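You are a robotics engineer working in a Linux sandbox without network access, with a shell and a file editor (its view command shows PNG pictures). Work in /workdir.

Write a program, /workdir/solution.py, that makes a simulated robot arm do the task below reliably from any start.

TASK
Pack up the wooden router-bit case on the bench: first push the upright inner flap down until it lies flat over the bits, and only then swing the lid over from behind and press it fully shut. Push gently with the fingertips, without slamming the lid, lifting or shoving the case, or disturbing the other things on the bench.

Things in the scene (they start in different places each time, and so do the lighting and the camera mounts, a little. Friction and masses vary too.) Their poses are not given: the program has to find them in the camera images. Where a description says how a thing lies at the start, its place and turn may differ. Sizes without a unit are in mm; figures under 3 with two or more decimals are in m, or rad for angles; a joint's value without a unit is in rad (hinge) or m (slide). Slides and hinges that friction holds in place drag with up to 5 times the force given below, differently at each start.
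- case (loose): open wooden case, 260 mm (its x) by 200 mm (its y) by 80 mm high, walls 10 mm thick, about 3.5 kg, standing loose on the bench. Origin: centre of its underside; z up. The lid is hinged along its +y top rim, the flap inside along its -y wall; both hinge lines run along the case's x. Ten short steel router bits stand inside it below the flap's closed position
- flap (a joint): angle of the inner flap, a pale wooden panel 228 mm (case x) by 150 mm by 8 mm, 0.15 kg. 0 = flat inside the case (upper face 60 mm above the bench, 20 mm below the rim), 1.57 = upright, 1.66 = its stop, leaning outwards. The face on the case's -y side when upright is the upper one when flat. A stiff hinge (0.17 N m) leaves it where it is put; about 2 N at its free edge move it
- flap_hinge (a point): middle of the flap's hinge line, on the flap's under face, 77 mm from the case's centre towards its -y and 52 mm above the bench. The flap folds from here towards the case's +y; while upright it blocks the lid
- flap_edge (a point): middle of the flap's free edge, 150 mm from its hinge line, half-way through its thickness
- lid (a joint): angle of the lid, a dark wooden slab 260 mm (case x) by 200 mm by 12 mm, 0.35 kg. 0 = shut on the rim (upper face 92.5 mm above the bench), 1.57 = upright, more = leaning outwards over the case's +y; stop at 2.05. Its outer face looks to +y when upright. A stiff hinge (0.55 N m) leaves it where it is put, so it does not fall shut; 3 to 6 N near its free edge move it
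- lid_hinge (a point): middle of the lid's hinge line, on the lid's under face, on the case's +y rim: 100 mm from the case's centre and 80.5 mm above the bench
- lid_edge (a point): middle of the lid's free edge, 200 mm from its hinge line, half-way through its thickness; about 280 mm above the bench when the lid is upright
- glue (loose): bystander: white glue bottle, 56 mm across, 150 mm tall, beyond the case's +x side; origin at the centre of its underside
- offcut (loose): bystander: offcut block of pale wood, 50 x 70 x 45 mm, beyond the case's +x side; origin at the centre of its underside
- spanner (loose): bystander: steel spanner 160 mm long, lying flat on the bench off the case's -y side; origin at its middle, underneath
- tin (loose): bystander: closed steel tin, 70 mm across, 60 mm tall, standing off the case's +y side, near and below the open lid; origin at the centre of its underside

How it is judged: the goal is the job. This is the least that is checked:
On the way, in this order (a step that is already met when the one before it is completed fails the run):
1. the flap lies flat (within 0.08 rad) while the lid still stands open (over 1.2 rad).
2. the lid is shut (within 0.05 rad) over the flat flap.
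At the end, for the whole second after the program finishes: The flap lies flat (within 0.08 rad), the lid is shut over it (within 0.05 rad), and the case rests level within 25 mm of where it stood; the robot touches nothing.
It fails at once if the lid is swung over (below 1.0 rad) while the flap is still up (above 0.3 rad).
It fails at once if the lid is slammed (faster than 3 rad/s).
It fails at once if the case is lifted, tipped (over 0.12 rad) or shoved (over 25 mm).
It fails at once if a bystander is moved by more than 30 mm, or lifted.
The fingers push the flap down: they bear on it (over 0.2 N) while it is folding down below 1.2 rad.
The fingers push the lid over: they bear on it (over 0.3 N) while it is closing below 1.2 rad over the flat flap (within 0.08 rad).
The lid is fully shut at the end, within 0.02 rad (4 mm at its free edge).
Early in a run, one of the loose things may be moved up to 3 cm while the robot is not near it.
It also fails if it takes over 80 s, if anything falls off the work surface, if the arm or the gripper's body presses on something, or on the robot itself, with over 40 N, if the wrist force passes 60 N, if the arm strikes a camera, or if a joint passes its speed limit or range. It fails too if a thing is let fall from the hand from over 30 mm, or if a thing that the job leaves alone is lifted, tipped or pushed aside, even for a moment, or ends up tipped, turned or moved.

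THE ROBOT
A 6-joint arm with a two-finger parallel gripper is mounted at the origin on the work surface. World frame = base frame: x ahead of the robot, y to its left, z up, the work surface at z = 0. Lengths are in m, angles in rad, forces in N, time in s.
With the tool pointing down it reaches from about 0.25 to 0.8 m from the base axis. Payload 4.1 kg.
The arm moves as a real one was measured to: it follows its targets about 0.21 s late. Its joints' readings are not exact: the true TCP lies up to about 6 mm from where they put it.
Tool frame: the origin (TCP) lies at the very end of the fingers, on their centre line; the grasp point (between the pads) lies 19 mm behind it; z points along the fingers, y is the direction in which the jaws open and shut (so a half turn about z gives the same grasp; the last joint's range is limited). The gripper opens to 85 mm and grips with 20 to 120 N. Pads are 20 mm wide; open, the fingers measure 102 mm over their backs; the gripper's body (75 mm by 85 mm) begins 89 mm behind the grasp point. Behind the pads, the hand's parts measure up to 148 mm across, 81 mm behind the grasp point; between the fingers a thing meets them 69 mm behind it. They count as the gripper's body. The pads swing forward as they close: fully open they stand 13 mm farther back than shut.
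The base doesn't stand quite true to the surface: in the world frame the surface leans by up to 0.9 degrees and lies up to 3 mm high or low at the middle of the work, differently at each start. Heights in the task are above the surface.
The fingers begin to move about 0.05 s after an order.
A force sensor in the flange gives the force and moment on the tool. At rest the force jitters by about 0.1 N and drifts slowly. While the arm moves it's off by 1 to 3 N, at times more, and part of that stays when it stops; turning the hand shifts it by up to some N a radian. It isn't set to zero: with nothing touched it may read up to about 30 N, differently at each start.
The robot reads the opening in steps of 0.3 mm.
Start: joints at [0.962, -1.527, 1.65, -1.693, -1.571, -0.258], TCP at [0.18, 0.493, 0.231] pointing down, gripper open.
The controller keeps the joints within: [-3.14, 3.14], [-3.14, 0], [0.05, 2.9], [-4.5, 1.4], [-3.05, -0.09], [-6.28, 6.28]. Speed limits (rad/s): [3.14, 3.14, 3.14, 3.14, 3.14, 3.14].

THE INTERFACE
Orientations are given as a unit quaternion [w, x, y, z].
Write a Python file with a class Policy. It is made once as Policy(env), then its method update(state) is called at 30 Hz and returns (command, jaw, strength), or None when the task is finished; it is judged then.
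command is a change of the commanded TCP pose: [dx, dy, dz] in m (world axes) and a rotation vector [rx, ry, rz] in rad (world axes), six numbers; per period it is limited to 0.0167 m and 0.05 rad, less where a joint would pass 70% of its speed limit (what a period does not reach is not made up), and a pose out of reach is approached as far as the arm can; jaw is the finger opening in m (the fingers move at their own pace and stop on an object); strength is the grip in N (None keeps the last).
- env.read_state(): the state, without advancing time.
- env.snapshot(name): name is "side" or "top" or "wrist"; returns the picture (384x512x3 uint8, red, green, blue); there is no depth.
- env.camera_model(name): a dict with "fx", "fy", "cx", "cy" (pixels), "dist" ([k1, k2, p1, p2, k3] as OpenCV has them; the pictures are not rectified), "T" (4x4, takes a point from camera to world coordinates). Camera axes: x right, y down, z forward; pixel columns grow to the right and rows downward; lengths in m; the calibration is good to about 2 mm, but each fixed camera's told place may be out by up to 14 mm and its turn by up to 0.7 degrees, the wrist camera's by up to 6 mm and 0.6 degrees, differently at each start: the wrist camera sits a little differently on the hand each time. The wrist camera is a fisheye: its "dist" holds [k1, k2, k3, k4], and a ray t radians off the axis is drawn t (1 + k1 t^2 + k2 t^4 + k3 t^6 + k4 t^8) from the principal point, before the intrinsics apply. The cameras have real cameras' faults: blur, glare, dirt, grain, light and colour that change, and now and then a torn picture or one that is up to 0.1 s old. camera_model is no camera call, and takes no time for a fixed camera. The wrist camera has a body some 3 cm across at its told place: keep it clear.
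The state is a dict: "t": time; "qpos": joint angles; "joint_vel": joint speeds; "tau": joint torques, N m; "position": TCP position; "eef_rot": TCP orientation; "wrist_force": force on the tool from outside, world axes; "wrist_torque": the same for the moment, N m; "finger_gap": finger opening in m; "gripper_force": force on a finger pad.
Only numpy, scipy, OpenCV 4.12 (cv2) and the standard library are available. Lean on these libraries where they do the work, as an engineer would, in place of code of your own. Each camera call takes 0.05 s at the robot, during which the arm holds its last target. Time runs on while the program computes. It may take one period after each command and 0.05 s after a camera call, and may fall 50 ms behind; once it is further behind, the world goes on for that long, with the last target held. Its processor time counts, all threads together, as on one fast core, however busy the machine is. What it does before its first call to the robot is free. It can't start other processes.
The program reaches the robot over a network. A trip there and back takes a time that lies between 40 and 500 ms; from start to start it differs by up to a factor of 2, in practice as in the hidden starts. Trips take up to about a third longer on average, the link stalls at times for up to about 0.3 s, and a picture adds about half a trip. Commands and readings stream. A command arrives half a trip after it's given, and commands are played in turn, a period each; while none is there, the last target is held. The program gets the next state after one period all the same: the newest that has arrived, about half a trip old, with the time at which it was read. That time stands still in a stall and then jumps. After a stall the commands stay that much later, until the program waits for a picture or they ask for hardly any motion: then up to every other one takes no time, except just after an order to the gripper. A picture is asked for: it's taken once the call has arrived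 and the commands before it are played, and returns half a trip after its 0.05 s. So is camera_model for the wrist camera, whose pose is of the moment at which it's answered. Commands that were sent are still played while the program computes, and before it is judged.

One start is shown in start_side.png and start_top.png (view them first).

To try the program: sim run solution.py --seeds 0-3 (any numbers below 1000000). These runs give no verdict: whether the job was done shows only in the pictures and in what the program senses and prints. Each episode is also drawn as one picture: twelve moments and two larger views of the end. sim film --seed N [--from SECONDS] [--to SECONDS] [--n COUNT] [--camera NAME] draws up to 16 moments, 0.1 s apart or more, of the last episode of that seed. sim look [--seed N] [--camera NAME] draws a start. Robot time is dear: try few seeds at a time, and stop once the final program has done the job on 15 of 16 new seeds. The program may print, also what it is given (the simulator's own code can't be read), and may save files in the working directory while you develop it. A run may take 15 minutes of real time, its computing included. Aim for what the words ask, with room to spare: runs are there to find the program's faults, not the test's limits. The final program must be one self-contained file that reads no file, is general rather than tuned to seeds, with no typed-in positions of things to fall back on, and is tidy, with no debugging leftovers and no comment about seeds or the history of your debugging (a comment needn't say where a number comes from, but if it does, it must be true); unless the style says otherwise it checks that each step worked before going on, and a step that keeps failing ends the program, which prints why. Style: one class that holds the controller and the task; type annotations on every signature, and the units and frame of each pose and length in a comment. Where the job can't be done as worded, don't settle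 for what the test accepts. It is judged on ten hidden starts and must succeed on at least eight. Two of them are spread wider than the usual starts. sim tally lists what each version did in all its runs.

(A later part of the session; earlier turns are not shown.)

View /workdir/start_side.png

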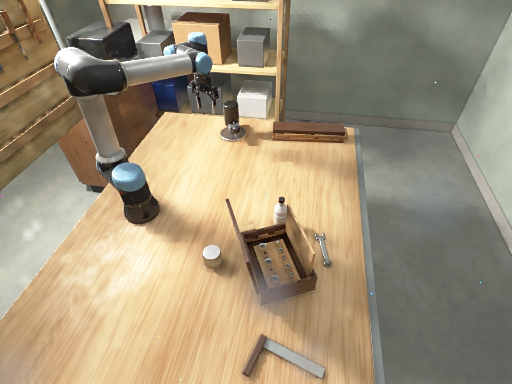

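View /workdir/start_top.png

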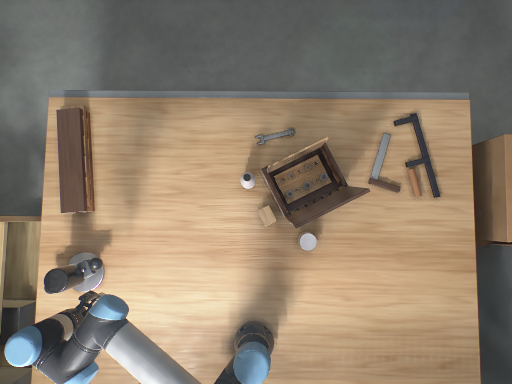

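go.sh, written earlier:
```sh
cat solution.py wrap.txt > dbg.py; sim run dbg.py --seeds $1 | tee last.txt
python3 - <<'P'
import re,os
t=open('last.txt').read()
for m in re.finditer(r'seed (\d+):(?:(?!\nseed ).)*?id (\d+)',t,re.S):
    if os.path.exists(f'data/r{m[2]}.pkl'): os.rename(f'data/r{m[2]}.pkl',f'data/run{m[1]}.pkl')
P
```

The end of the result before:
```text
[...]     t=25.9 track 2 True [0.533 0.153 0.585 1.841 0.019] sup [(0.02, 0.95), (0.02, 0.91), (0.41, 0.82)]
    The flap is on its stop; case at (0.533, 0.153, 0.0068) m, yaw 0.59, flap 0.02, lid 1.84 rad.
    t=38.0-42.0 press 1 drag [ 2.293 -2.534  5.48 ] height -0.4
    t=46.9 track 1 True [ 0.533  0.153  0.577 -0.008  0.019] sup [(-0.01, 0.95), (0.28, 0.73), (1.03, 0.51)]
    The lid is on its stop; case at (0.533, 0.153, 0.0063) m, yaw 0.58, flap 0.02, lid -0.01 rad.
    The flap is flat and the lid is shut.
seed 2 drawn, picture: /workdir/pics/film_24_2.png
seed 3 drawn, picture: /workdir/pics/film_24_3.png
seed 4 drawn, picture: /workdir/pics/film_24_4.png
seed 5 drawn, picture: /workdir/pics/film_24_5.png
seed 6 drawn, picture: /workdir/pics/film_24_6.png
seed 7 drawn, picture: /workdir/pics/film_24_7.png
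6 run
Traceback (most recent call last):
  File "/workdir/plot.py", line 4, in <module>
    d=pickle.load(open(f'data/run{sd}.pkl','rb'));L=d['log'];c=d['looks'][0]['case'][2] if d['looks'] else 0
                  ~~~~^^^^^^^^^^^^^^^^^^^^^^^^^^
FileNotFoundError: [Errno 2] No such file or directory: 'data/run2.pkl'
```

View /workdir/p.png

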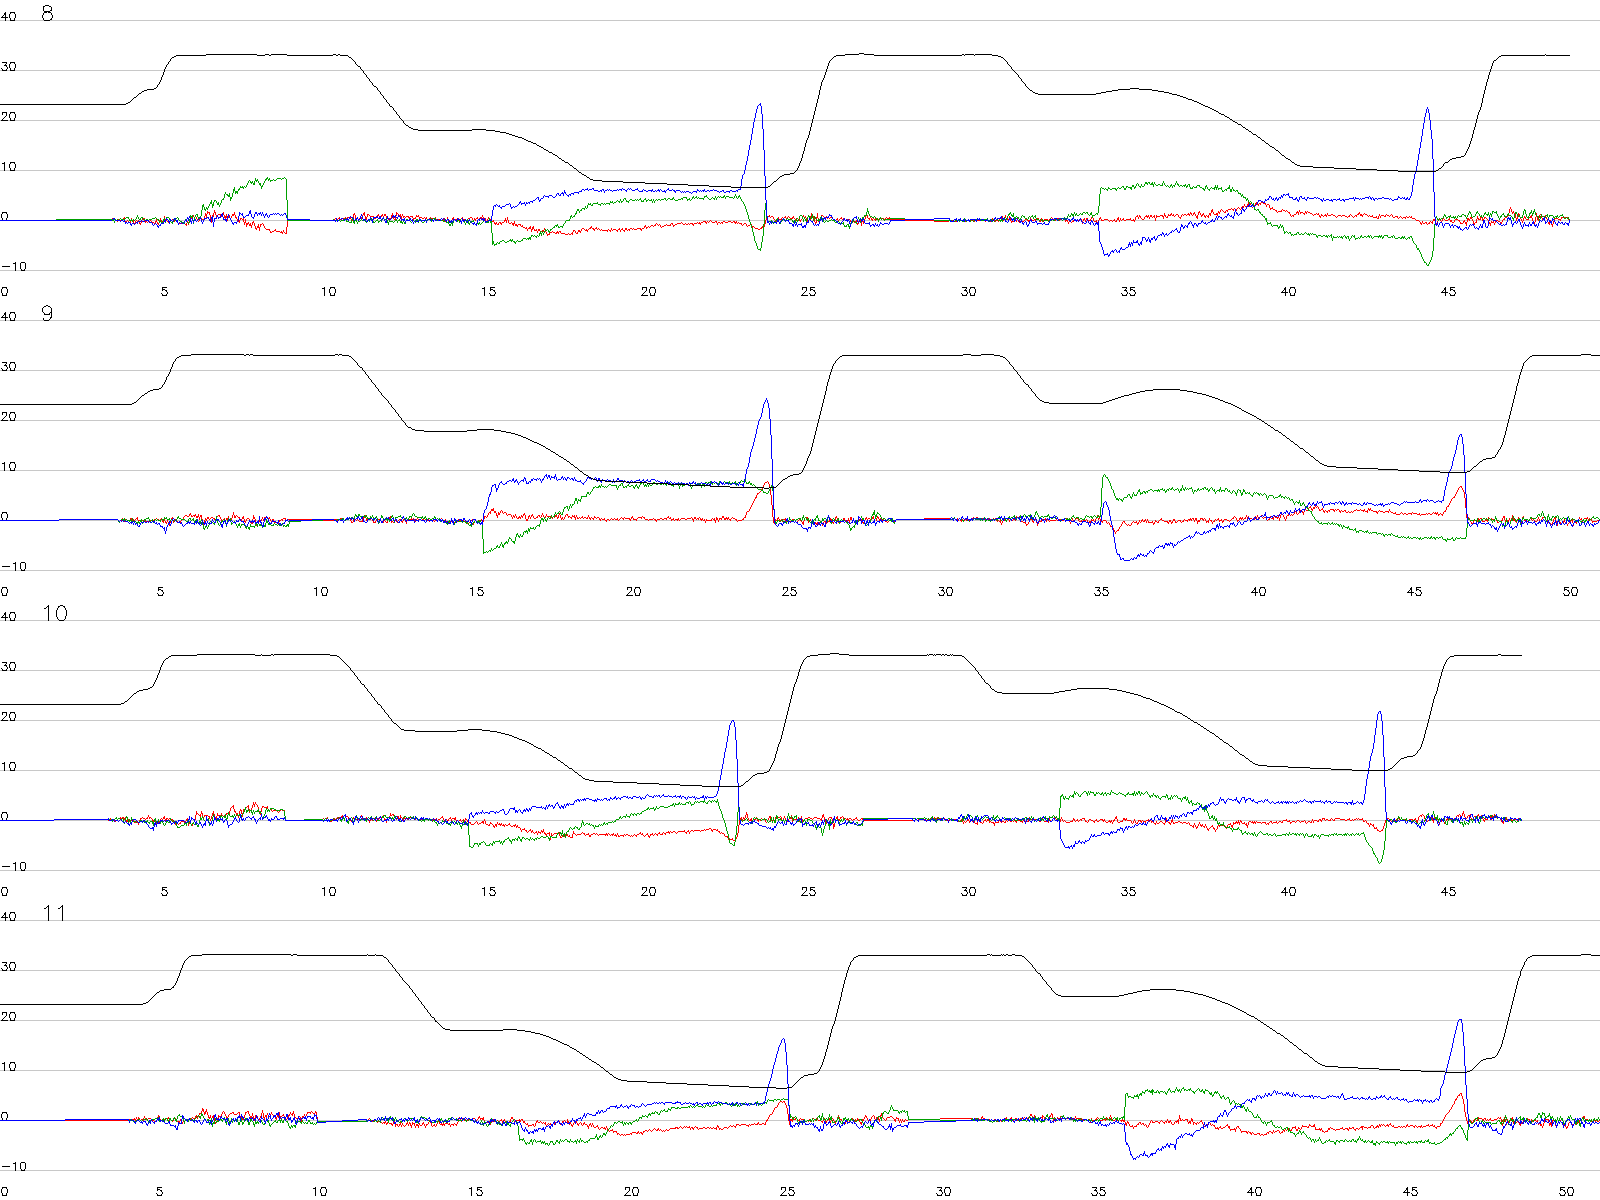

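```bash
cd /workdir; ls data; sed -i "s/)\*?id (/)*? id (/" go.sh; cd data; for p in 2:307 3:947 4:1290 5:1515 6:563741 7:568152; do mv r${p#*:}.pkl run${p%:*}.pkl; done; cd ..
python3 - <<'E'
s=open('solution.py').read()
def rep(a,b):
    global s
    assert a in s,a
    s=s.replace(a,b)
rep("""        top = np.r_[self.position[:2], max(TRAVEL_HEIGHT, self.position[2])]
        yield from self.follow(top[None], [self.rotation], TRAVEL_SPEED, np.inf)
""","""        points = np.linspace(clear, np.r_[clear[:2], max(TRAVEL_HEIGHT, clear[2])], 7)[1:]
        rotations = [self.within_reach(point, self.rotation) for point in points]
        yield from self.follow(points, rotations, TRAVEL_SPEED, np.inf)
""")
rep("FLAP: 0.25}","FLAP: 0.40}")
open('solution.py','w').write(s)
E
export OMP_NUM_THREADS=1 OPENBLAS_NUM_THREADS=1; python3 sweep.py; python3 plot.py 2 3 4 5 6 7
```

View /workdir/p.png

```text
r1290.pkl
r1515.pkl
r307.pkl
r563741.pkl
r568152.pkl
r947.pkl
run0.pkl
run1.pkl
run10.pkl
run11.pkl
run8.pkl
run9.pkl
s0.pkl
s1.pkl
s10.pkl
s11.pkl
s2.pkl
s3.pkl
s4.pkl
s5.pkl
s6.pkl
s7.pkl
s8.pkl
s9.pkl
x y yaw err speed self cam lid q3min q3max q5min q5max q6 dp dr
[ 0.42   0.     0.     0.     0.221  0.058  0.044  0.033  0.565  2.189 -1.831 -1.473  0.492  0.008  0.016]
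[ 0.42   0.     5.495  0.     0.556  0.061  0.08   0.077  1.395  2.346 -1.634 -1.311  4.921  0.008  0.03 ]

[ 0.45  -0.25   0.     0.     0.261  0.058  0.044  0.041  0.564  1.942 -1.829 -1.522  0.688  0.008  0.015]
[ 0.45  -0.25   5.495  0.     0.593  0.061  0.08   0.077  1.126  2.284 -1.705 -1.311  5.154  0.008  0.026]

[ 0.45   0.25   0.     0.     0.262  0.059  0.044  0.045  0.564  1.957 -1.829 -1.513  0.939  0.008  0.013]
[ 0.45   0.25   5.495  0.     0.586  0.061  0.08   0.077  1.096  2.265 -1.675 -1.311  4.048  0.008  0.03 ]

[ 0.68  -0.2    0.     0.     0.261  0.059  0.044  0.041  0.355  1.649 -1.827 -1.435  0.698  0.008  0.013]
[ 0.68  -0.2    5.495  0.     0.688  0.061  0.08   0.077  0.568  1.921 -1.671 -1.311  4.737  0.008  0.026]

[ 0.68   0.22   0.     0.     0.257  0.059  0.046  0.044  0.315  1.649 -1.826 -1.446  0.78   0.008  0.016]
[ 0.68   0.22   5.495  0.     0.783  0.061  0.08   0.077  0.569  1.912 -1.696 -1.311  4.043  0.008  0.03 ]
```

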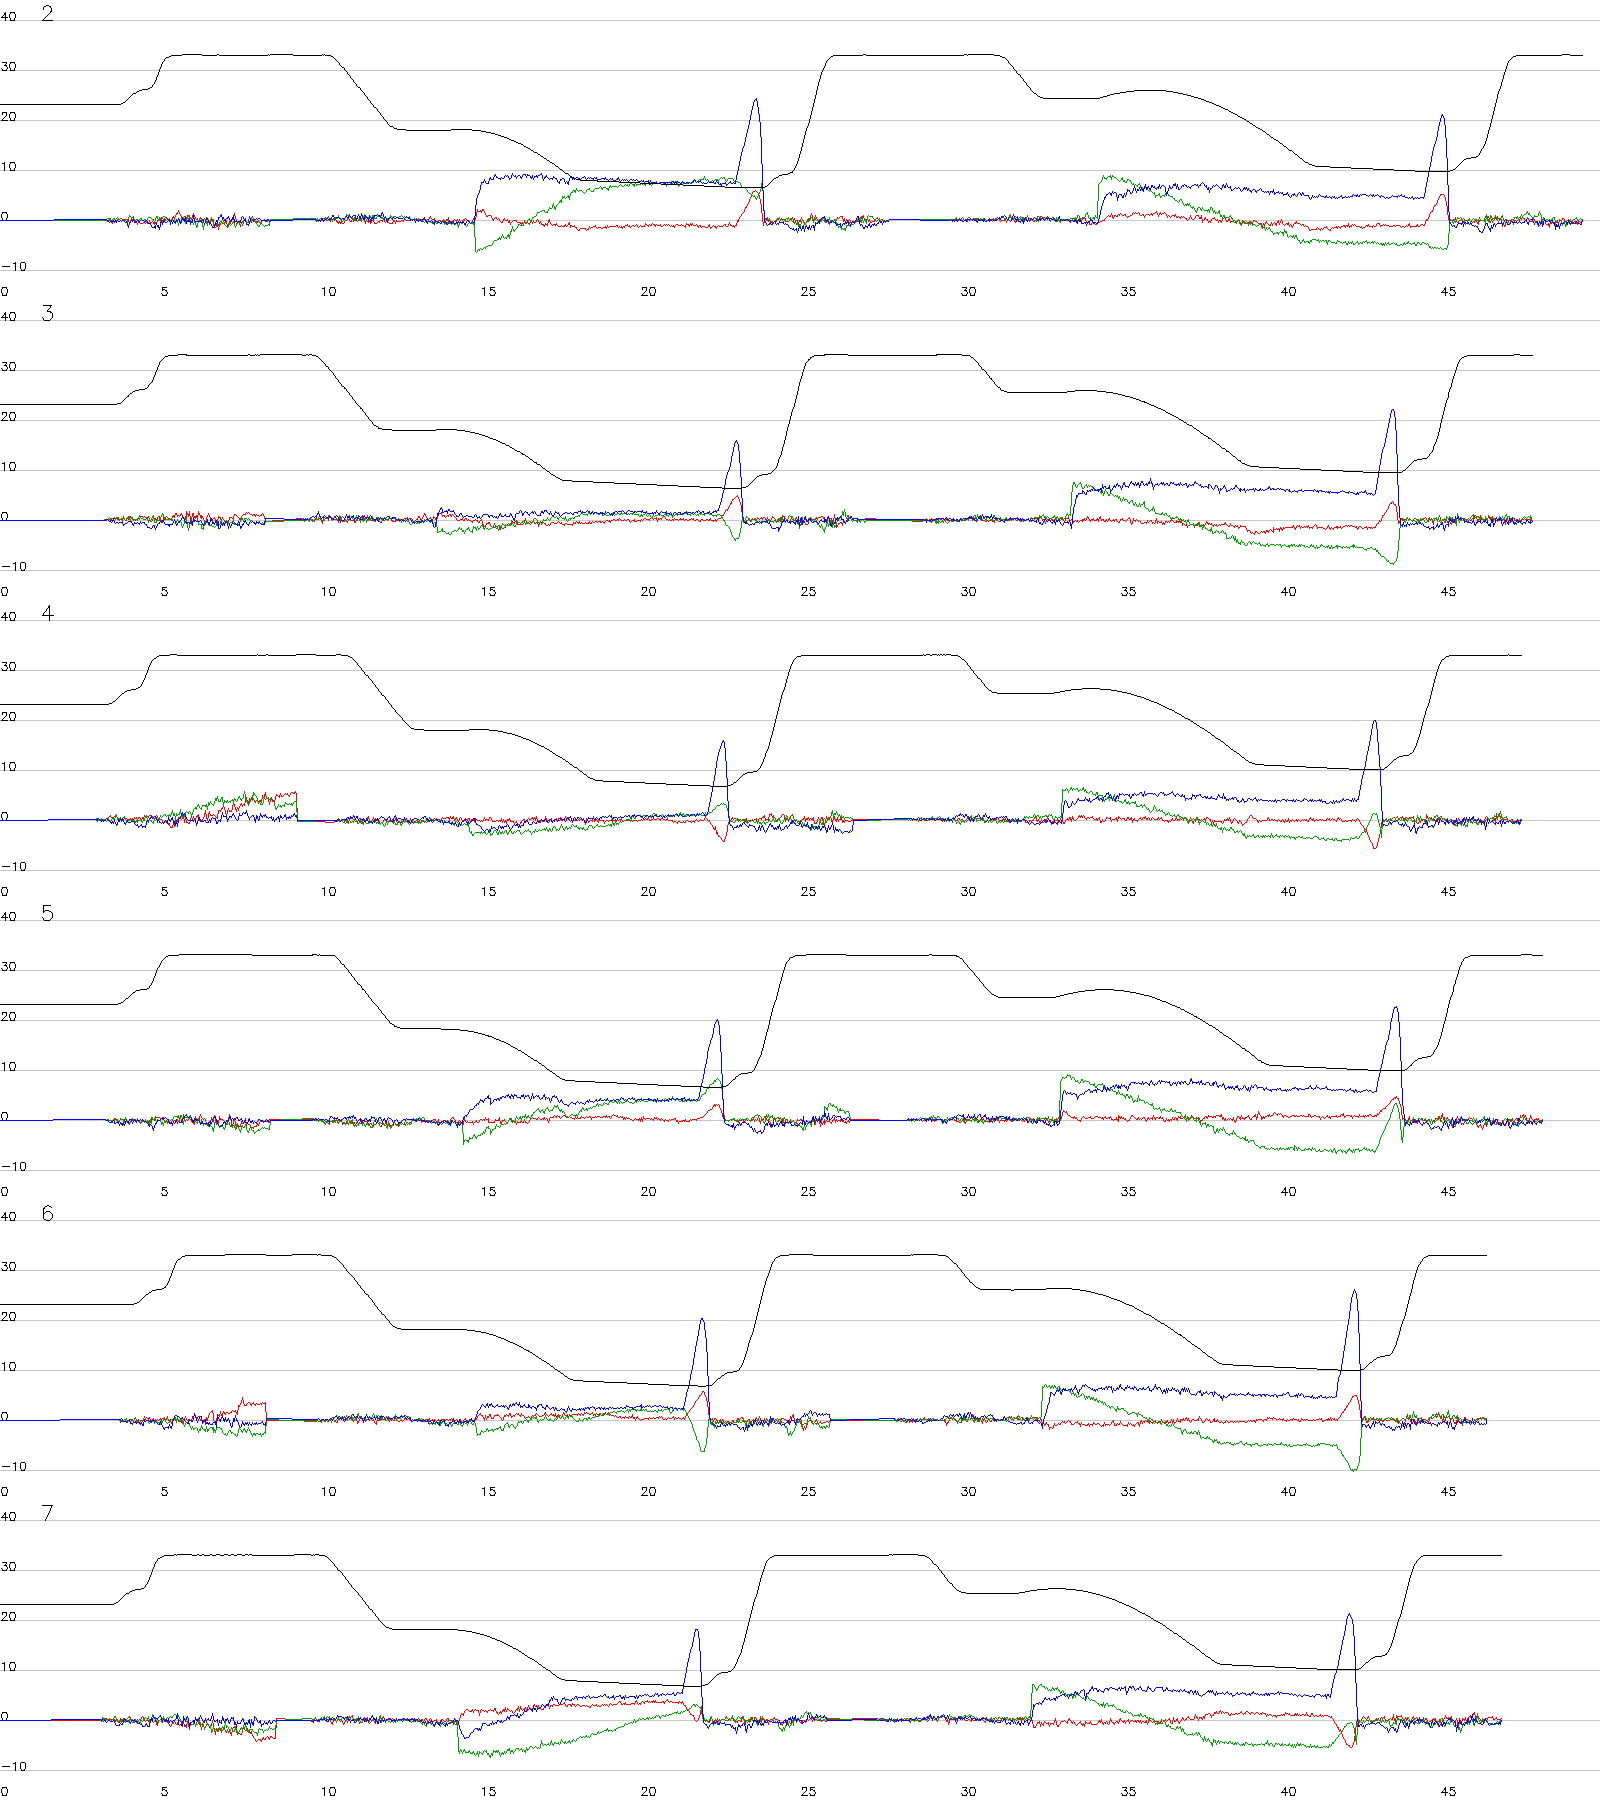

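```bash
cd /workdir; python3 - <<'E'
import re,pickle,numpy as np
L=pickle.load(open('data/run2.pkl','rb'))['log']
for t in (8.2,13.1,27.6,32.9): i=np.searchsorted(L[:,0],t);print(t,(L[i-3,1:4]-L[i-3,4:7])*1000)
s=open('solution.py').read()
def rep(a,b):
    global s
    assert a in s,a
    s=s.replace(a,b)
s=re.sub(r".*#DBG\n","",s)
rep("MIN_SUPPORT = 0.5 ","MIN_SUPPORT = 0.65 ")
rep("= 0.25, 0.08, 0.05","= 0.22, 0.08, 0.05")
rep('''        """Waits until the arm is at rest, then zeroes the force. Nothing may be touched."""
        start, still = self.state["t"], 0
        while still < 5 and self.state["t"] < start + 2.5:
            last = self.state["t"]
            yield self.command(self.position, self.rotation)
            if self.state["t"] > max(last, start + 0.4):
                still = still + 1 if np.abs(self.state["joint_vel"]).max() < 0.01 else 0
''','''        """Waits until the arm rests at its target, then zeroes the force. Nothing may be touched."""
        start, still = self.state["t"], 0
        while still < 5 and self.state["t"] < start + 2.0:
            last = self.state["t"]
            yield self.command(self.position, self.rotation)
            if self.state["t"] > max(last, start + 0.3):  # a stalled link repeats its last reading
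                arrived = np.linalg.norm(self.state["position"] - self.position) < 0.003
                still = still + 1 if arrived and np.abs(self.state["joint_vel"]).max() < 0.01 else 0
''')
open('solution.py','w').write(s)
E
cat > stress.py <<'E'
from off import *
from multiprocessing import Pool
from scipy.spatial.transform import Rotation as R
import copy
def one(i):
    d=pickle.load(open(f'data/s{i}.pkl','rb'));p=S.Policy(Env(d));p.locate();ref=p.case;out=[]
    for k in range(4):
        g=np.random.default_rng(i*10+k);e=copy.deepcopy(d)
        for n in S.CAMERAS:
            u=lambda:(lambda v:v/np.linalg.norm(v))(g.normal(size=3))
            T=e['m'+n]['T'];T[:3,3]+=.012*u();T[:3,:3]=R.from_rotvec(.009*u()).as_matrix()@T[:3,:3]
            gain,veil=g.uniform(.4,1.4),g.uniform(0,60)
            e[n]=[np.uint8(np.clip(cv2.GaussianBlur(np.float32(m),(0,0),.9)*gain+veil+g.normal(0,8,m.shape),0,255)) for m in e[n]]
        p=S.Policy(Env(e));ok=p.locate()
        out.append('%s %2.0fmm yaw%+.2f lid%+.2f s%.2f'%(ok,1000*np.linalg.norm(p.case[:2]-ref[:2]),(p.case[2]-ref[2]+3.14)%6.283-3.14,p.case[3]-ref[3],p.support(p.capture(),p.case)))
    return f'{i} '+' | '.join(out)
with Pool(4) as P: print('\n'.join(P.map(one,range(12))))
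E
export OMP_NUM_THREADS=1 OPENBLAS_NUM_THREADS=1; python3 stress.py; awk 'length>115' solution.py
```

```text
8.2 [-0.71356992  1.85514655 -0.03282355]
13.1 [-0.16970964  1.2205463  -0.02508231]
27.6 [ 0.03307997  0.6617748  -0.12905361]
32.9 [-0.0077062   0.01141715  0.17611755]
0 True  6mm yaw+0.01 lid+0.01 s0.91 | True  5mm yaw+0.00 lid+0.00 s0.94 | True  7mm yaw+0.00 lid-0.05 s0.81 | True 13mm yaw+0.00 lid+0.00 s0.91
1 True  7mm yaw+0.00 lid+0.00 s0.91 | True  7mm yaw-0.01 lid-0.02 s0.90 | False 597mm yaw-1.48 lid-1.76 s0.09 | True  7mm yaw-0.00 lid-0.01 s0.92
2 True 11mm yaw-0.00 lid+0.01 s0.93 | True  9mm yaw-0.01 lid-0.01 s0.93 | True  9mm yaw-0.01 lid-0.01 s0.92 | True  6mm yaw-0.01 lid-0.01 s0.88
3 True  3mm yaw+0.01 lid-0.01 s0.79 | True 15mm yaw-0.01 lid-0.00 s0.71 | True 10mm yaw-0.01 lid+0.01 s0.75 | True  8mm yaw+0.00 lid+0.00 s0.78
4 True  7mm yaw-0.00 lid-0.00 s0.86 | True  9mm yaw+0.01 lid+0.00 s0.89 | True 14mm yaw-0.00 lid+0.00 s0.87 | True  6mm yaw-0.00 lid+0.00 s0.88
5 True  4mm yaw-0.00 lid+0.01 s0.91 | True  5mm yaw-0.01 lid-0.01 s0.90 | True  6mm yaw+0.00 lid+0.00 s0.96 | True 12mm yaw+0.00 lid-0.01 s0.96
6 True  5mm yaw+0.00 lid-0.00 s0.87 | True 12mm yaw+0.00 lid-0.01 s0.82 | True 13mm yaw-0.00 lid-0.01 s0.86 | True  9mm yaw+0.01 lid-0.00 s0.86
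7 True  6mm yaw-0.01 lid+0.01 s0.89 | True  9mm yaw+0.01 lid-0.01 s0.90 | True 11mm yaw+0.00 lid+0.01 s0.90 | True  8mm yaw-0.00 lid-0.00 s0.83
8 True 14mm yaw+0.00 lid-0.01 s0.93 | True  9mm yaw-0.00 lid-0.00 s0.93 | True 14mm yaw+0.00 lid-0.00 s0.94 | True 12mm yaw+0.01 lid-0.01 s0.93
9 True 11mm yaw-0.00 lid-0.00 s0.92 | True  9mm yaw-0.00 lid-0.02 s0.92 | True  8mm yaw+0.00 lid-0.01 s0.95 | True  7mm yaw+0.00 lid+0.01 s0.85
10 True 10mm yaw+0.00 lid+0.02 s0.85 | True  4mm yaw+0.00 lid-0.00 s0.84 | True  1mm yaw+0.00 lid+0.01 s0.88 | True 10mm yaw-0.00 lid-0.00 s0.82
11 True  8mm yaw+0.00 lid+0.00 s0.87 | False 653mm yaw-2.55 lid-1.82 s0.00 | False 653mm yaw-2.55 lid-1.82 s0.00 | True  5mm yaw+0.00 lid-0.01 s0.61
            moved = [{**view, "origin": view["origin"] + view["turn"] @ error} for view, error in zip(views, shift)]
```

```bash
cd /workdir; python3 - <<'E'
s=open('solution.py').read()
def rep(a,b):
    global s
    assert a in s,a
    s=s.replace(a,b)
rep("""        self.position = np.array(self.state["position"])
        self.rotation = Rotation.from_quat(self.state["eef_rot"], scalar_first=True)

    def follow""","""        if still < 5:  # the controller cut the motion short: go on from where the arm is
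            self.position = np.array(self.state["position"])
            self.rotation = Rotation.from_quat(self.state["eef_rot"], scalar_first=True)

    def follow""")
rep("""        # Red separates the two woods best; the median of three drops a torn picture.
        rounds = [[np.float32(self.env.snapshot(name)[..., 0]) for name in CAMERAS] for _ in range(3)]
""","""        # The median of three drops a torn picture.
        rounds = [[self.env.snapshot(name) @ COLOUR_WEIGHTS for name in CAMERAS] for _ in range(3)]
""")
rep("EDGE_SIGMA =","COLOUR_WEIGHTS = np.float32([0.55, 0.35, 0.10])  # red parts the two woods best, but saturates first\nEDGE_SIGMA =")
rep("cv2.dilate(scores, np.ones((5, 5)))","cv2.dilate(scores, np.ones((7, 7)))")
rep("for reach in (6.0, 4.0, 3.0, 2.0, 2.0):","for reach in (8.0, 6.0, 4.0, 3.0, 2.0, 2.0):  # pixels")
rep("""            moved = [{**view, "origin": view["origin"] + view["turn"] @ error} for view, error in zip(views, shift)]""","""            moved = [{**view, "origin": view["origin"] + view["turn"] @ error}
                     for view, error in zip(views, shift)]""")
open('solution.py','w').write(s)
s=open('ver.py').read()
s=s.replace("+str([(round(float(c[S.ANGLE[link]]),2),round(u,2)) for c,u in zip(*p.last)]))","+'%s %.2f'%(ok,p.support(p.capture(),p.case)))").replace('"\\n  "','" | "')
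open('ver.py','w').write(s)
E
export OMP_NUM_THREADS=1 OPENBLAS_NUM_THREADS=1; python3 stress.py; python3 ver.py 2 3 4 5 6 7 8 9 10 11
```

```text
0 True  6mm yaw+0.01 lid+0.01 s0.92 | True  4mm yaw+0.00 lid+0.00 s0.93 | True  5mm yaw+0.00 lid-0.02 s0.91 | True 12mm yaw+0.00 lid+0.00 s0.92
1 True  7mm yaw+0.00 lid+0.00 s0.93 | True  7mm yaw-0.01 lid-0.02 s0.89 | True  3mm yaw-0.01 lid-0.00 s0.88 | True  7mm yaw-0.00 lid-0.01 s0.92
2 True 11mm yaw-0.00 lid+0.01 s0.94 | True  9mm yaw-0.01 lid-0.00 s0.92 | True  8mm yaw-0.01 lid-0.01 s0.93 | True  6mm yaw-0.01 lid-0.01 s0.89
3 True  4mm yaw+0.01 lid-0.01 s0.80 | True 15mm yaw-0.00 lid+0.00 s0.78 | True  9mm yaw-0.01 lid+0.00 s0.78 | True  8mm yaw+0.00 lid+0.01 s0.77
4 True  7mm yaw-0.00 lid-0.00 s0.88 | True  8mm yaw+0.01 lid+0.00 s0.88 | True 14mm yaw-0.00 lid+0.00 s0.88 | True  6mm yaw-0.00 lid+0.00 s0.90
5 True  3mm yaw-0.00 lid+0.02 s0.94 | True  5mm yaw-0.01 lid-0.01 s0.90 | True  7mm yaw+0.01 lid+0.00 s0.96 | True 12mm yaw+0.00 lid-0.01 s0.96
6 True  5mm yaw+0.00 lid-0.00 s0.85 | True 12mm yaw+0.00 lid-0.00 s0.84 | True 13mm yaw-0.00 lid-0.01 s0.85 | True 10mm yaw+0.01 lid+0.00 s0.86
7 True  5mm yaw-0.00 lid+0.01 s0.91 | True  8mm yaw+0.01 lid-0.00 s0.92 | True 11mm yaw-0.00 lid+0.01 s0.91 | True  8mm yaw-0.00 lid+0.00 s0.90
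8 True 13mm yaw+0.01 lid-0.01 s0.93 | True  9mm yaw-0.00 lid-0.00 s0.94 | True 14mm yaw-0.00 lid-0.00 s0.94 | True 12mm yaw+0.01 lid-0.01 s0.93
9 True 10mm yaw+0.00 lid-0.01 s0.93 | True  9mm yaw-0.00 lid-0.02 s0.92 | True  8mm yaw+0.00 lid-0.01 s0.94 | True  8mm yaw-0.00 lid+0.00 s0.91
10 True 12mm yaw+0.01 lid+0.02 s0.87 | True 12mm yaw-0.00 lid+0.01 s0.64 | True  1mm yaw+0.01 lid+0.01 s0.87 | True 10mm yaw-0.00 lid-0.00 s0.82
11 True  8mm yaw+0.00 lid+0.00 s0.85 | False 653mm yaw-2.55 lid-1.82 s0.00 | True 24mm yaw-0.01 lid+0.08 s0.64 | True  6mm yaw-0.00 lid-0.01 s0.73
2
  flap open 1.46 True 0.96 | flap shut 0.06 True 0.96 | lid open 1.95 True 0.96 | lid shut -0.00 True 0.93
  nudge err [0.1 0.1 0.1 0.1]
3
  flap open 1.70 True 0.82 | flap shut 0.00 True 0.84 | lid open 1.72 True 0.84 | lid shut -0.02 True 0.79
  nudge err [0.  0.  0.  0.1]
4
  flap open 1.63 True 0.90 | flap shut 0.01 True 0.92 | lid open 1.85 True 0.92 | lid shut 0.01 True 0.93
  nudge err [0.1 0.1 0.1 0.1]
5
  flap open 1.27 True 0.99 | flap shut 0.03 True 0.88 | lid open 1.97 True 0.89 | lid shut -0.00 True 0.92
  nudge err [0.2 0.1 0.2 0.1]
6
  flap open 1.34 True 0.89 | flap shut -0.01 True 0.89 | lid open 1.70 True 0.89 | lid shut 0.01 True 0.94
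  nudge err [0.1 0.1 0.1 0.1]
7
  flap open 1.34 True 0.92 | flap shut 0.02 True 0.92 | lid open 1.84 True 0.92 | lid shut -0.01 True 0.93
  nudge err [0.1 0.1 0.1 0.1]
8
  flap open 1.35 True 0.92 | flap shut 0.00 True 0.94 | lid open 1.76 True 0.94 | lid shut -0.00 True 0.93
  nudge err [0. 0. 0. 0.]
9
  flap open 1.50 True 0.98 | flap shut 0.01 True 0.99 | lid open 1.97 True 0.99 | lid shut -0.01 True 1.00
  nudge err [0.2 0.2 0.2 0.1]
10
  flap open 1.68 True 0.88 | flap shut 0.03 True 0.94 | lid open 1.75 True 0.94 | lid shut 0.00 True 0.92
  nudge err [0.  0.1 0.  0.1]
11
  flap open 1.35 True 0.87 | flap shut -0.02 True 0.98 | lid open 1.82 True 0.98 | lid shut -0.01 True 0.93
  nudge err [0.2 0.3 0.1 0.2]
```

```bash
cd /workdir; python3 - <<'E'
s=open('solution.py').read()
def rep(a,b):
    global s
    assert a in s,a
    s=s.replace(a,b)
rep("MIN_SUPPORT = 0.65  # share of the model's visible edges that a good fit finds in the pictures","# Share of the model's visible edges that the pictures must show: for a first find, and near a known pose.\nLOCATE_SUPPORT, TRACK_SUPPORT = 0.65, 0.55")
rep("support >= MIN_SUPPORT","support >= LOCATE_SUPPORT")
rep("max(supports) >= MIN_SUPPORT","max(supports) >= TRACK_SUPPORT")
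rep("Action = tuple[Array, float, Optional[float]]","Action = tuple[Array, float, float]  # TCP change (m and rad, world axes), jaw (m), grip (N)")
rep('''        return (f"case at ({x:.3f}, {y:.3f}, {self.bench:.4f}) m''','''        return (f"case at ({x:.3f}, {y:.3f}, {self.bench:.3f}) m''')
rep("        self.case = np.zeros(5)\n","        self.case = np.zeros(5)  # the latest fit, a case vector\n")
rep('''        """Looks through both fixed cameras while the arm stands still."""''','''        """Looks through both fixed cameras while the arm stands still. A view holds "image" (brightness
        relative to the bench), "clear" (0 where the arm hides the scene), "turn" (camera to world),
        "origin" (m, world), and "focal" and "centre" (pixels)."""''')
rep('''    def update(self, state: dict[str, Any]) -> Optional[Action]:
''','''    def update(self, state: dict[str, Any]) -> Optional[Action]:
        """Advances the task by one period; None when it has ended."""
''')
rep("        middle = np.array([case[0], case[1], RIM])\n        corners = self.on_case(case, np.repeat([box[0] for box in BOXES], 8), np.array(\n            [[box[1 + k][axis] for axis, k in enumerate(pick)] for box in BOXES for pick in np.ndindex(2, 2, 2)]))",
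"        middle = np.array([case[0], case[1], RIM])  # m, world\n        corners = np.array([corner for _, low, high, _, _ in BOXES for corner in product(*zip(low, high))])\n        corners = self.on_case(case, np.repeat([box[0] for box in BOXES], 8), corners)  # m, world")
rep("from typing","from itertools import product\nfrom typing")
open('solution.py','w').write(s)
E
sed -n '/---- motion/,$p' solution.py; sim run solution.py --seeds 100-107
```

```text
    # ------------------------------------------------------------------ motion

    def force(self, readings: int = 3) -> Array:
        """The force on the tool (N, world): the median of the latest readings, less the tare."""
        return np.median(list(self.forces)[-readings:], axis=0) - self.tare

    def command(self, position: Array, rotation: Rotation) -> Action:
        """One period's action that takes the commanded TCP to this pose (m, world)."""
        change = np.r_[position - self.position, (rotation * self.rotation.inv()).as_rotvec()]
        self.position, self.rotation = position, rotation
        return change, 0.0, GRIP

    def settle(self) -> Steps:
        """Waits until the arm rests at its target, then zeroes the force. Nothing may be touched."""
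        start, still = self.state["t"], 0
        while still < 5 and self.state["t"] < start + 2.0:
            last = self.state["t"]
            yield self.command(self.position, self.rotation)
            if self.state["t"] > max(last, start + 0.3):  # a stalled link repeats its last reading
                arrived = np.linalg.norm(self.state["position"] - self.position) < 0.003
                still = still + 1 if arrived and np.abs(self.state["joint_vel"]).max() < 0.01 else 0
        self.tare = self.tare + self.force(5)
        if still < 5:  # the controller cut the motion short: go on from where the arm is
            self.position = np.array(self.state["position"])
            self.rotation = Rotation.from_quat(self.state["eef_rot"], scalar_first=True)

    def follow(self, points: Array, rotations: list[Rotation], speed: float, limit: float) -> Steps:
        """Moves the TCP through poses (m, world) at speed (m/s); False if the force passed limit (N)."""
        points, turns = np.vstack([self.position, points]), Rotation.concatenate([self.rotation, *rotations])
        spans = np.maximum(np.linalg.norm(np.diff(points, axis=0), axis=1) / speed,
                           (turns[1:] * turns[:-1].inv()).magnitude() / TURN_SPEED)
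        times = np.r_[0.0, np.cumsum(spans + 1e-6)]  # s
        ramp = np.hanning(round(RAMP_TIME / PERIOD) + 2)
        clock = np.cumsum(np.convolve(np.ones(int(times[-1] / PERIOD) + 1), ramp))
        clock = np.minimum(clock / clock[-1], 1.0) * times[-1]
        path = np.column_stack([np.interp(clock, times, column) for column in points.T])
        for position, rotation in zip(path, Slerp(times, turns)(clock)):
            if np.linalg.norm(self.force()) > limit:
                return False
            yield self.command(position, rotation)
        return True

    @staticmethod
    def reach_fault(position: Array, axis: Array) -> int:
        """+1 if a TCP (m, world) with this finger direction is too far out, -1 if too near, else 0."""
        wrist = position - (TOOL_LENGTH + DH[5][0]) * axis
        radius = np.hypot(wrist[0], wrist[1])
        if radius < MIN_WRIST_RADIUS:
            return -1
        swing = np.arctan2(wrist[1], wrist[0]) - np.arcsin(DH[3][0] / radius)
        pitch = np.arctan2(axis[0] * np.cos(swing) + axis[1] * np.sin(swing), -axis[2])
        stretch = np.hypot(np.sqrt(radius ** 2 - DH[3][0] ** 2) - DH[4][0] * np.cos(pitch),
                           wrist[2] - DH[0][0] - DH[4][0] * np.sin(pitch))
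        return int(stretch > MAX_STRETCH)

    def within_reach(self, position: Array, rotation: Rotation) -> Rotation:
        """Leans the hand towards or away from the base until the arm reaches this TCP (m, world) well."""
        across = np.array([position[1], -position[0], 0.0]) / np.hypot(position[0], position[1])
        for _ in range(70):
            fault = self.reach_fault(position, rotation.apply([0.0, 0.0, 1.0]))
            if not fault:
                break
            rotation = Rotation.from_rotvec(0.01 * fault * across) * rotation
        return rotation

    def hand(self, link: int, position: Array) -> Rotation:
        """The hand's rotation (tool to world) for pushing a panel with the TCP at position (m, world):
        jaws along the hinge, wrist camera away from the lid, leaning back so that the tips lead."""
        angles = [self.case[2], np.pi - SIDE[link] * LEAN[link], np.pi / 2]
        return self.within_reach(position, Rotation.from_euler("ZXZ", angles))

    def move(self, link: int, points: Array, speed: float, limit: float) -> Steps:
        """Follows TCP points (m, world) with the hand turned for this panel."""
        return (yield from self.follow(points, [self.hand(link, point) for point in points], speed, limit))

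    def rise(self) -> Steps:
        """Lifts the TCP straight up to the travel height, first clear of whatever it touches."""
        clear = self.position + [0.0, 0.0, 0.03]
        yield from self.follow(clear[None], [self.rotation], APPROACH_SPEED, np.inf)
        points = np.linspace(clear, np.r_[clear[:2], max(TRAVEL_HEIGHT, clear[2])], 7)[1:]
        rotations = [self.within_reach(point, self.rotation) for point in points]
        yield from self.follow(points, rotations, TRAVEL_SPEED, np.inf)

    def travel(self, link: int, goal: Array) -> Steps:
        """Swings about the base, at the travel height, to above goal (m, world), and comes to rest."""
        ends = np.array([complex(*self.position[:2]), complex(*goal[:2])])
        share = np.linspace(0.0, 1.0, 13)[1:]
        swing = np.interp(share, [0, 1], np.abs(ends)) * np.exp(1j * np.interp(share, [0, 1], np.angle(ends)))
        points = np.column_stack([swing.real, swing.imag, np.full(len(share), TRAVEL_HEIGHT)])
        turns = Slerp([0, 1], Rotation.concatenate([self.rotation, self.hand(link, points[-1])]))(share)
        rotations = [self.within_reach(point, turn) for point, turn in zip(points, turns)]
        arrived = yield from self.follow(points, rotations, TRAVEL_SPEED, TRAVEL_LIMIT)
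        yield from self.settle()
        return arrived

    # ------------------------------------------------------------------ the task

    def describe(self) -> str:
        """What is known of the case, for the operator."""
        x, y, yaw, lid, flap = self.case
        return (f"case at ({x:.3f}, {y:.3f}, {self.bench:.3f}) m, yaw {yaw:.2f}, "
                f"flap {flap:.2f}, lid {lid:.2f} rad")

    def stroke(self, link: int) -> Array:
        """TCP points (m, world) of a push: the stand-off behind the panel, then the arc.

        The arc tightens as it goes, so the fingertips' friction presses the case down, not up.
        """
        side, (inner, outer) = SIDE[link], PUSH_RADIUS[link]
        last = (HEIGHT_DOUBT[link] + PRESS_MARGIN) / inner
        first = np.clip(self.case[ANGLE[link]] + ANGLE_DOUBT[link], 2 * last, OPEN_STOP[link])
        angles = np.linspace(first, last, 40)[:, None]
        along = np.hstack([0 * angles, -side * np.cos(angles), np.sin(angles)])  # case frame
        normal = np.hstack([0 * angles, side * np.sin(angles), np.cos(angles)])
        depth = THICKNESS[link] + TIP_HALF_WIDTH * np.abs(np.sin(angles - LEAN[link]))
        radius = inner + (outer - inner) * (angles / OPEN_STOP[link]) ** 1.5
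        arc = HINGE[link] + radius * along + depth * normal
        if first > np.pi / 2:  # the free edge overhangs the point that is pushed
            back = np.array([0.0, side * (STAND_OFF - (LENGTH[link] - radius[0, 0]) * np.cos(first)), 0.0])
        else:
            back = STAND_OFF * normal[0]
        points = np.vstack([arc[0] + back, arc])
        return self.on_case(self.case, np.full(len(points), BODY), points) + [0.0, 0.0, self.bench]

    def press(self, link: int) -> Steps:
        """Presses straight down to the panel's stop. Returns how far (m, world z) the stop lies
        above where it was expected, or None if none was felt."""
        gap = HEIGHT_DOUBT[link] + PRESS_MARGIN
        expected = self.position[2] - gap
        enough = min(1.2 * max(self.force(30)[2], 0.0) + SEAT_FORCE, PUSH_LIMIT[link])
        while self.force()[2] < enough:
            if self.position[2] < expected - gap - PRESS_MARGIN:
                return None
            yield self.command(self.position - [0.0, 0.0, PRESS_SPEED * PERIOD], self.rotation)
        return self.state["position"][2] - expected

    def push(self, link: int) -> Steps:
        """One push from the travel height and back. Returns what went wrong, or None."""
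        points, fault = self.stroke(link), None
        descent = np.linspace(np.r_[points[0, :2], TRAVEL_HEIGHT], points[0], 8)
        if not (yield from self.move(link, descent, APPROACH_SPEED, DESCENT_LIMIT)):
            fault = "the hand met something on its way down"
        else:
            yield from self.settle()
            if not (yield from self.move(link, points[1:], PUSH_SPEED, PUSH_LIMIT[link])):
                fault = "it resisted too much"
                away = self.position + 0.03 * self.force() / np.linalg.norm(self.force())
                yield from self.follow(away[None], [self.rotation], APPROACH_SPEED, np.inf)
            else:
                height = yield from self.press(link)
                if height is None or abs(height) > HEIGHT_DOUBT[link]:
                    fault = "its stop was not felt at the right height"
                else:
                    self.bench += height
        yield from self.rise()
        return fault

    def shut(self, link: int) -> Steps:
        """Pushes a panel until both touch and sight say it is shut. Returns why not, or None."""
        fault = None
        for _ in range(ATTEMPTS):
            if self.state["t"] > LAST_PUSH_START:
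                return "there is no time left for another push"
            if not (yield from self.travel(link, self.stroke(link)[0])):
                return "the hand met something on its way"
            if link == FLAP and not self.track():  # the case may have been moved meanwhile
                return "the case was lost from sight"
            fault = yield from self.push(link)
            # The flap is inspected from where the lid's push will begin.
            aside = Rotation.from_euler("z", ASIDE).apply(np.r_[self.case[:2], 0.0])
            if not (yield from self.travel(LID, self.stroke(LID)[0] if link == FLAP else aside)):
                return "the hand met something on its way"
            if not self.track(link, felt_shut=fault is None):
                return "the case was lost from sight"
            if fault is None and self.case[ANGLE[link]] > SEEN_SHUT:
                fault = f"it is seen standing at {self.case[ANGLE[link]]:.2f} rad"
            if fault is None:
                print(f"The {NAME[link]} is on its stop; {self.describe()}.")
                return None
            print(f"The {NAME[link]} is not shut: {fault}.")
        return fault

    def task(self) -> Steps:
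        """Finds the case, folds the flap, and only then shuts the lid."""
        if not any(self.locate() for _ in range(ATTEMPTS)):
            print("Stopped: the open case was not found in the pictures.")
            return
        print(f"Found the {self.describe()}.")
        yield from self.settle()
        yield from self.rise()
        for link in (FLAP, LID):
            fault = yield from self.shut(link)
            if fault is not None:
                print(f"Stopped at the {NAME[link]}: {fault}.")
                return
        print("The flap is flat and the lid is shut.")
seed 100: ran (51.82 s, 3.29 s of it while the program computed)
  peaks (forces smoothed over 0.04 s; joint_speed as a share of its limit): {'wrist_N': 24.67, 'joint_speed': 0.22}
  printed:
    Found the case at (0.560, 0.001, 0.000) m, yaw 3.03, flap 1.65, lid 1.75 rad.
    The flap is on its stop; case at (0.560, 0.002, 0.004) m, yaw 3.03, flap -0.06, lid 1.78 rad.
    The lid is on its stop; case at (0.560, 0.001, 0.002) m, yaw 3.03, flap -0.06, lid -0.03 rad.
    The flap is flat and the lid is shut.
seed 101: ran (53.57 s, 3.75 s of it while the program computed)
  peaks (forces smoothed over 0.04 s; joint_speed as a share of its limit): {'wrist_N': 21.83, 'joint_speed': 0.3}
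  printed:
    Found the case at (0.646, -0.154, 0.000) m, yaw 0.49, flap 1.40, lid 1.66 rad.
    The flap is on its stop; case at (0.647, -0.153, 0.004) m, yaw 0.50, flap -0.00, lid 1.64 rad.
    The lid is on its stop; case at (0.647, -0.154, 0.005) m, yaw 0.49, flap -0.00, lid -0.03 rad.
    The flap is flat and the lid is shut.
seed 102: ran (53.16 s, 3.79 s of it while the program computed)
  peaks (forces smoothed over 0.04 s; joint_speed as a share of its limit): {'wrist_N': 23.66, 'joint_speed': 0.22}
  printed:
    Found the case at (0.588, -0.035, 0.000) m, yaw 2.71, flap 1.34, lid 1.84 rad.
    The flap is on its stop; case at (0.588, -0.035, 0.002) m, yaw 2.71, flap 0.02, lid 1.85 rad.
    The lid is on its stop; case at (0.588, -0.035, 0.001) m, yaw 2.71, flap 0.02, lid -0.01 rad.
    The flap is flat and the lid is shut.
seed 103: ran (55.61 s, 4.22 s of it while the program computed)
  peaks (forces smoothed over 0.04 s; joint_speed as a share of its limit): {'wrist_N': 27.31, 'joint_speed': 0.41}
  printed:
    Found the case at (0.464, -0.157, 0.000) m, yaw 3.58, flap 1.31, lid 1.93 rad.
    The flap is on its stop; case at (0.464, -0.157, 0.001) m, yaw 3.58, flap -0.05, lid 1.92 rad.
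    The lid is on its stop; case at (0.464, -0.157, -0.001) m, yaw 3.59, flap -0.05, lid 0.00 rad.
    The flap is flat and the lid is shut.
seed 104: ran (52.89 s, 3.47 s of it while the program computed)
  peaks (forces smoothed over 0.04 s; joint_speed as a share of its limit): {'wrist_N': 24.06, 'joint_speed': 0.22}
  printed:
    Found the case at (0.526, -0.052, 0.000) m, yaw 0.60, flap 1.40, lid 1.84 rad.
    The flap is on its stop; case at (0.526, -0.054, 0.003) m, yaw 0.60, flap 0.02, lid 1.85 rad.
    The lid is on its stop; case at (0.528, -0.054, 0.002) m, yaw 0.59, flap 0.02, lid 0.08 rad.
    The flap is flat and the lid is shut.
seed 105: ran (52.0 s, 3.34 s of it while the program computed)
  peaks (forces smoothed over 0.04 s; joint_speed as a share of its limit): {'wrist_N': 21.22, 'joint_speed': 0.29}
  printed:
    Found the case at (0.611, 0.051, 0.000) m, yaw 1.05, flap 1.51, lid 1.90 rad.
    The flap is on its stop; case at (0.611, 0.051, 0.006) m, yaw 1.05, flap 0.01, lid 1.90 rad.
    The lid is on its stop; case at (0.611, 0.051, 0.006) m, yaw 1.05, flap 0.01, lid -0.00 rad.
    The flap is flat and the lid is shut.
seed 106: ran (54.89 s, 3.77 s of it while the program computed)
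  peaks (forces smoothed over 0.04 s; joint_speed as a share of its limit): {'wrist_N': 23.77, 'joint_speed': 0.23}
  printed:
    Found the case at (0.587, -0.246, 0.000) m, yaw 2.87, flap 1.38, lid 1.78 rad.
    The flap is on its stop; case at (0.587, -0.246, 0.003) m, yaw 2.87, flap -0.00, lid 1.78 rad.
    The lid is on its stop; case at (0.587, -0.246, 0.002) m, yaw 2.88, flap -0.00, lid -0.02 rad.
    The flap is flat and the lid is shut.
seed 107: ran (53.13 s, 3.76 s of it while the program computed)
  peaks (forces smoothed over 0.04 s; joint_speed as a share of its limit): {'wrist_N': 23.88, 'joint_speed': 0.21}
  printed:
    Found the case at (0.566, -0.119, 0.000) m, yaw 6.18, flap 1.61, lid 1.82 rad.
    The flap is on its stop; case at (0.566, -0.119, 0.003) m, yaw 6.19, flap -0.01, lid 1.81 rad.
    The lid is on its stop; case at (0.566, -0.119, 0.004) m, yaw 6.18, flap -0.01, lid -0.03 rad.
    The flap is flat and the lid is shut.
seed 100 drawn, picture: /workdir/pics/film_32_100.png
seed 101 drawn, picture: /workdir/pics/film_32_101.png
seed 102 drawn, picture: /workdir/pics/film_32_102.png
seed 103 drawn, picture: /workdir/pics/film_32_103.png
seed 104 drawn, picture: /workdir/pics/film_32_104.png
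seed 105 drawn, picture: /workdir/pics/film_32_105.png
seed 106 drawn, picture: /workdir/pics/film_32_106.png
seed 107 drawn, picture: /workdir/pics/film_32_107.png
8 run
```

View /workdir/pics/film_32_104.png

```bash
cd /workdir; sim run solution.py --seeds 108-115; sim film --seed 104 --from 32 --to 48 --n 12 --camera wrist
```

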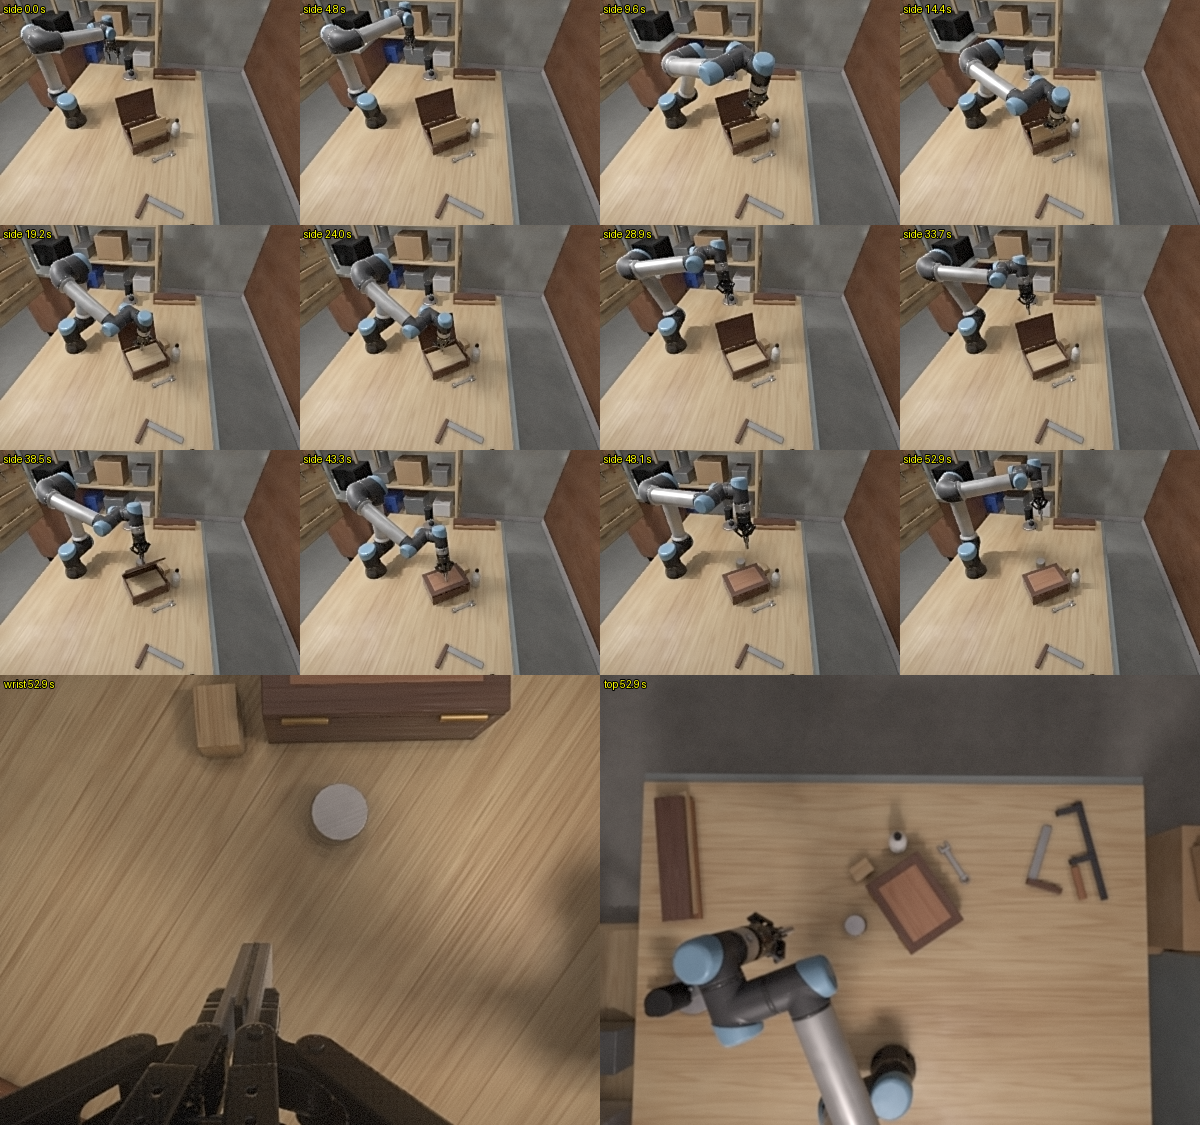

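```text
seed 108: ran (50.19 s, 3.51 s of it while the program computed)
  peaks (forces smoothed over 0.04 s; joint_speed as a share of its limit): {'wrist_N': 21.56, 'joint_speed': 0.22}
  printed:
    Found the case at (0.588, 0.091, 0.000) m, yaw 0.13, flap 1.50, lid 1.65 rad.
    The flap is on its stop; case at (0.589, 0.091, 0.007) m, yaw 0.13, flap 0.03, lid 1.66 rad.
    The lid is on its stop; case at (0.589, 0.091, 0.007) m, yaw 0.13, flap 0.03, lid 0.04 rad.
    The flap is flat and the lid is shut.
seed 109: ran (53.47 s, 4.0 s of it while the program computed)
  peaks (forces smoothed over 0.04 s; joint_speed as a share of its limit): {'wrist_N': 22.57, 'joint_speed': 0.23}
  printed:
    Found the case at (0.602, -0.089, 0.000) m, yaw 2.49, flap 1.34, lid 1.85 rad.
    The flap is on its stop; case at (0.602, -0.090, 0.009) m, yaw 2.49, flap -0.00, lid 1.84 rad.
    The lid is on its stop; case at (0.602, -0.090, 0.007) m, yaw 2.50, flap -0.00, lid -0.01 rad.
    The flap is flat and the lid is shut.
seed 110: ran (53.81 s, 3.57 s of it while the program computed)
  peaks (forces smoothed over 0.04 s; joint_speed as a share of its limit): {'wrist_N': 23.17, 'joint_speed': 0.23}
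  printed:
    Found the case at (0.550, -0.099, 0.000) m, yaw 0.28, flap 1.44, lid 1.92 rad.
    The flap is on its stop; case at (0.543, -0.076, 0.003) m, yaw 0.29, flap -0.07, lid 1.74 rad.
    The lid is on its stop; case at (0.543, -0.075, 0.003) m, yaw 0.28, flap -0.07, lid 0.01 rad.
    The flap is flat and the lid is shut.
seed 111: ran (53.65 s, 3.81 s of it while the program computed)
  peaks (forces smoothed over 0.04 s; joint_speed as a share of its limit): {'wrist_N': 28.01, 'joint_speed': 0.42}
  printed:
    Found the case at (0.486, -0.196, 0.000) m, yaw 4.58, flap 1.48, lid 1.93 rad.
    The flap is on its stop; case at (0.486, -0.196, 0.008) m, yaw 4.58, flap 0.02, lid 1.93 rad.
    The lid is on its stop; case at (0.487, -0.197, 0.006) m, yaw 4.58, flap 0.02, lid 0.00 rad.
    The flap is flat and the lid is shut.
seed 112: ran (54.73 s, 3.94 s of it while the program computed)
  peaks (forces smoothed over 0.04 s; joint_speed as a share of its limit): {'wrist_N': 26.46, 'joint_speed': 0.49}
  printed:
    Found the case at (0.502, 0.081, 0.000) m, yaw 5.40, flap 1.42, lid 1.69 rad.
    The flap is on its stop; case at (0.502, 0.081, 0.000) m, yaw 5.40, flap -0.01, lid 1.69 rad.
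    The lid is on its stop; case at (0.502, 0.081, -0.001) m, yaw 5.40, flap -0.01, lid -0.01 rad.
    The flap is flat and the lid is shut.
seed 113: ran (52.93 s, 3.73 s of it while the program computed)
  peaks (forces smoothed over 0.04 s; joint_speed as a share of its limit): {'wrist_N': 23.17, 'joint_speed': 0.24}
  printed:
    Found the case at (0.499, -0.102, 0.000) m, yaw 0.25, flap 1.37, lid 1.96 rad.
    The flap is on its stop; case at (0.499, -0.102, 0.005) m, yaw 0.25, flap 0.01, lid 1.96 rad.
    The lid is on its stop; case at (0.499, -0.102, 0.005) m, yaw 0.25, flap 0.01, lid 0.01 rad.
    The flap is flat and the lid is shut.
seed 114: ran (53.19 s, 4.14 s of it while the program computed)
  peaks (forces smoothed over 0.04 s; joint_speed as a share of its limit): {'wrist_N': 21.88, 'joint_speed': 0.3}
  printed:
    Found the case at (0.542, -0.214, 0.000) m, yaw 1.57, flap 1.60, lid 1.78 rad.
    The flap is on its stop; case at (0.542, -0.214, 0.004) m, yaw 1.57, flap 0.02, lid 1.78 rad.
    The lid is on its stop; case at (0.543, -0.214, 0.004) m, yaw 1.57, flap 0.02, lid 0.00 rad.
    The flap is flat and the lid is shut.
seed 115: ran (54.82 s, 3.73 s of it while the program computed)
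  peaks (forces smoothed over 0.04 s; joint_speed as a share of its limit): {'wrist_N': 20.95, 'joint_speed': 0.2}
  printed:
    Found the case at (0.644, -0.062, 0.000) m, yaw 0.51, flap 1.42, lid 1.96 rad.
    The flap is on its stop; case at (0.644, -0.061, 0.002) m, yaw 0.52, flap 0.01, lid 1.95 rad.
    The lid is on its stop; case at (0.644, -0.062, 0.003) m, yaw 0.52, flap 0.01, lid 0.16 rad.
    The flap is flat and the lid is shut.
seed 108 drawn, picture: /workdir/pics/film_40_108.png
seed 109 drawn, picture: /workdir/pics/film_40_109.png
seed 110 drawn, picture: /workdir/pics/film_40_110.png
seed 111 drawn, picture: /workdir/pics/film_40_111.png
seed 112 drawn, picture: /workdir/pics/film_40_112.png
seed 113 drawn, picture: /workdir/pics/film_40_113.png
seed 114 drawn, picture: /workdir/pics/film_40_114.png
seed 115 drawn, picture: /workdir/pics/film_40_115.png
8 run
picture: /workdir/pics/part_0_104.png
```

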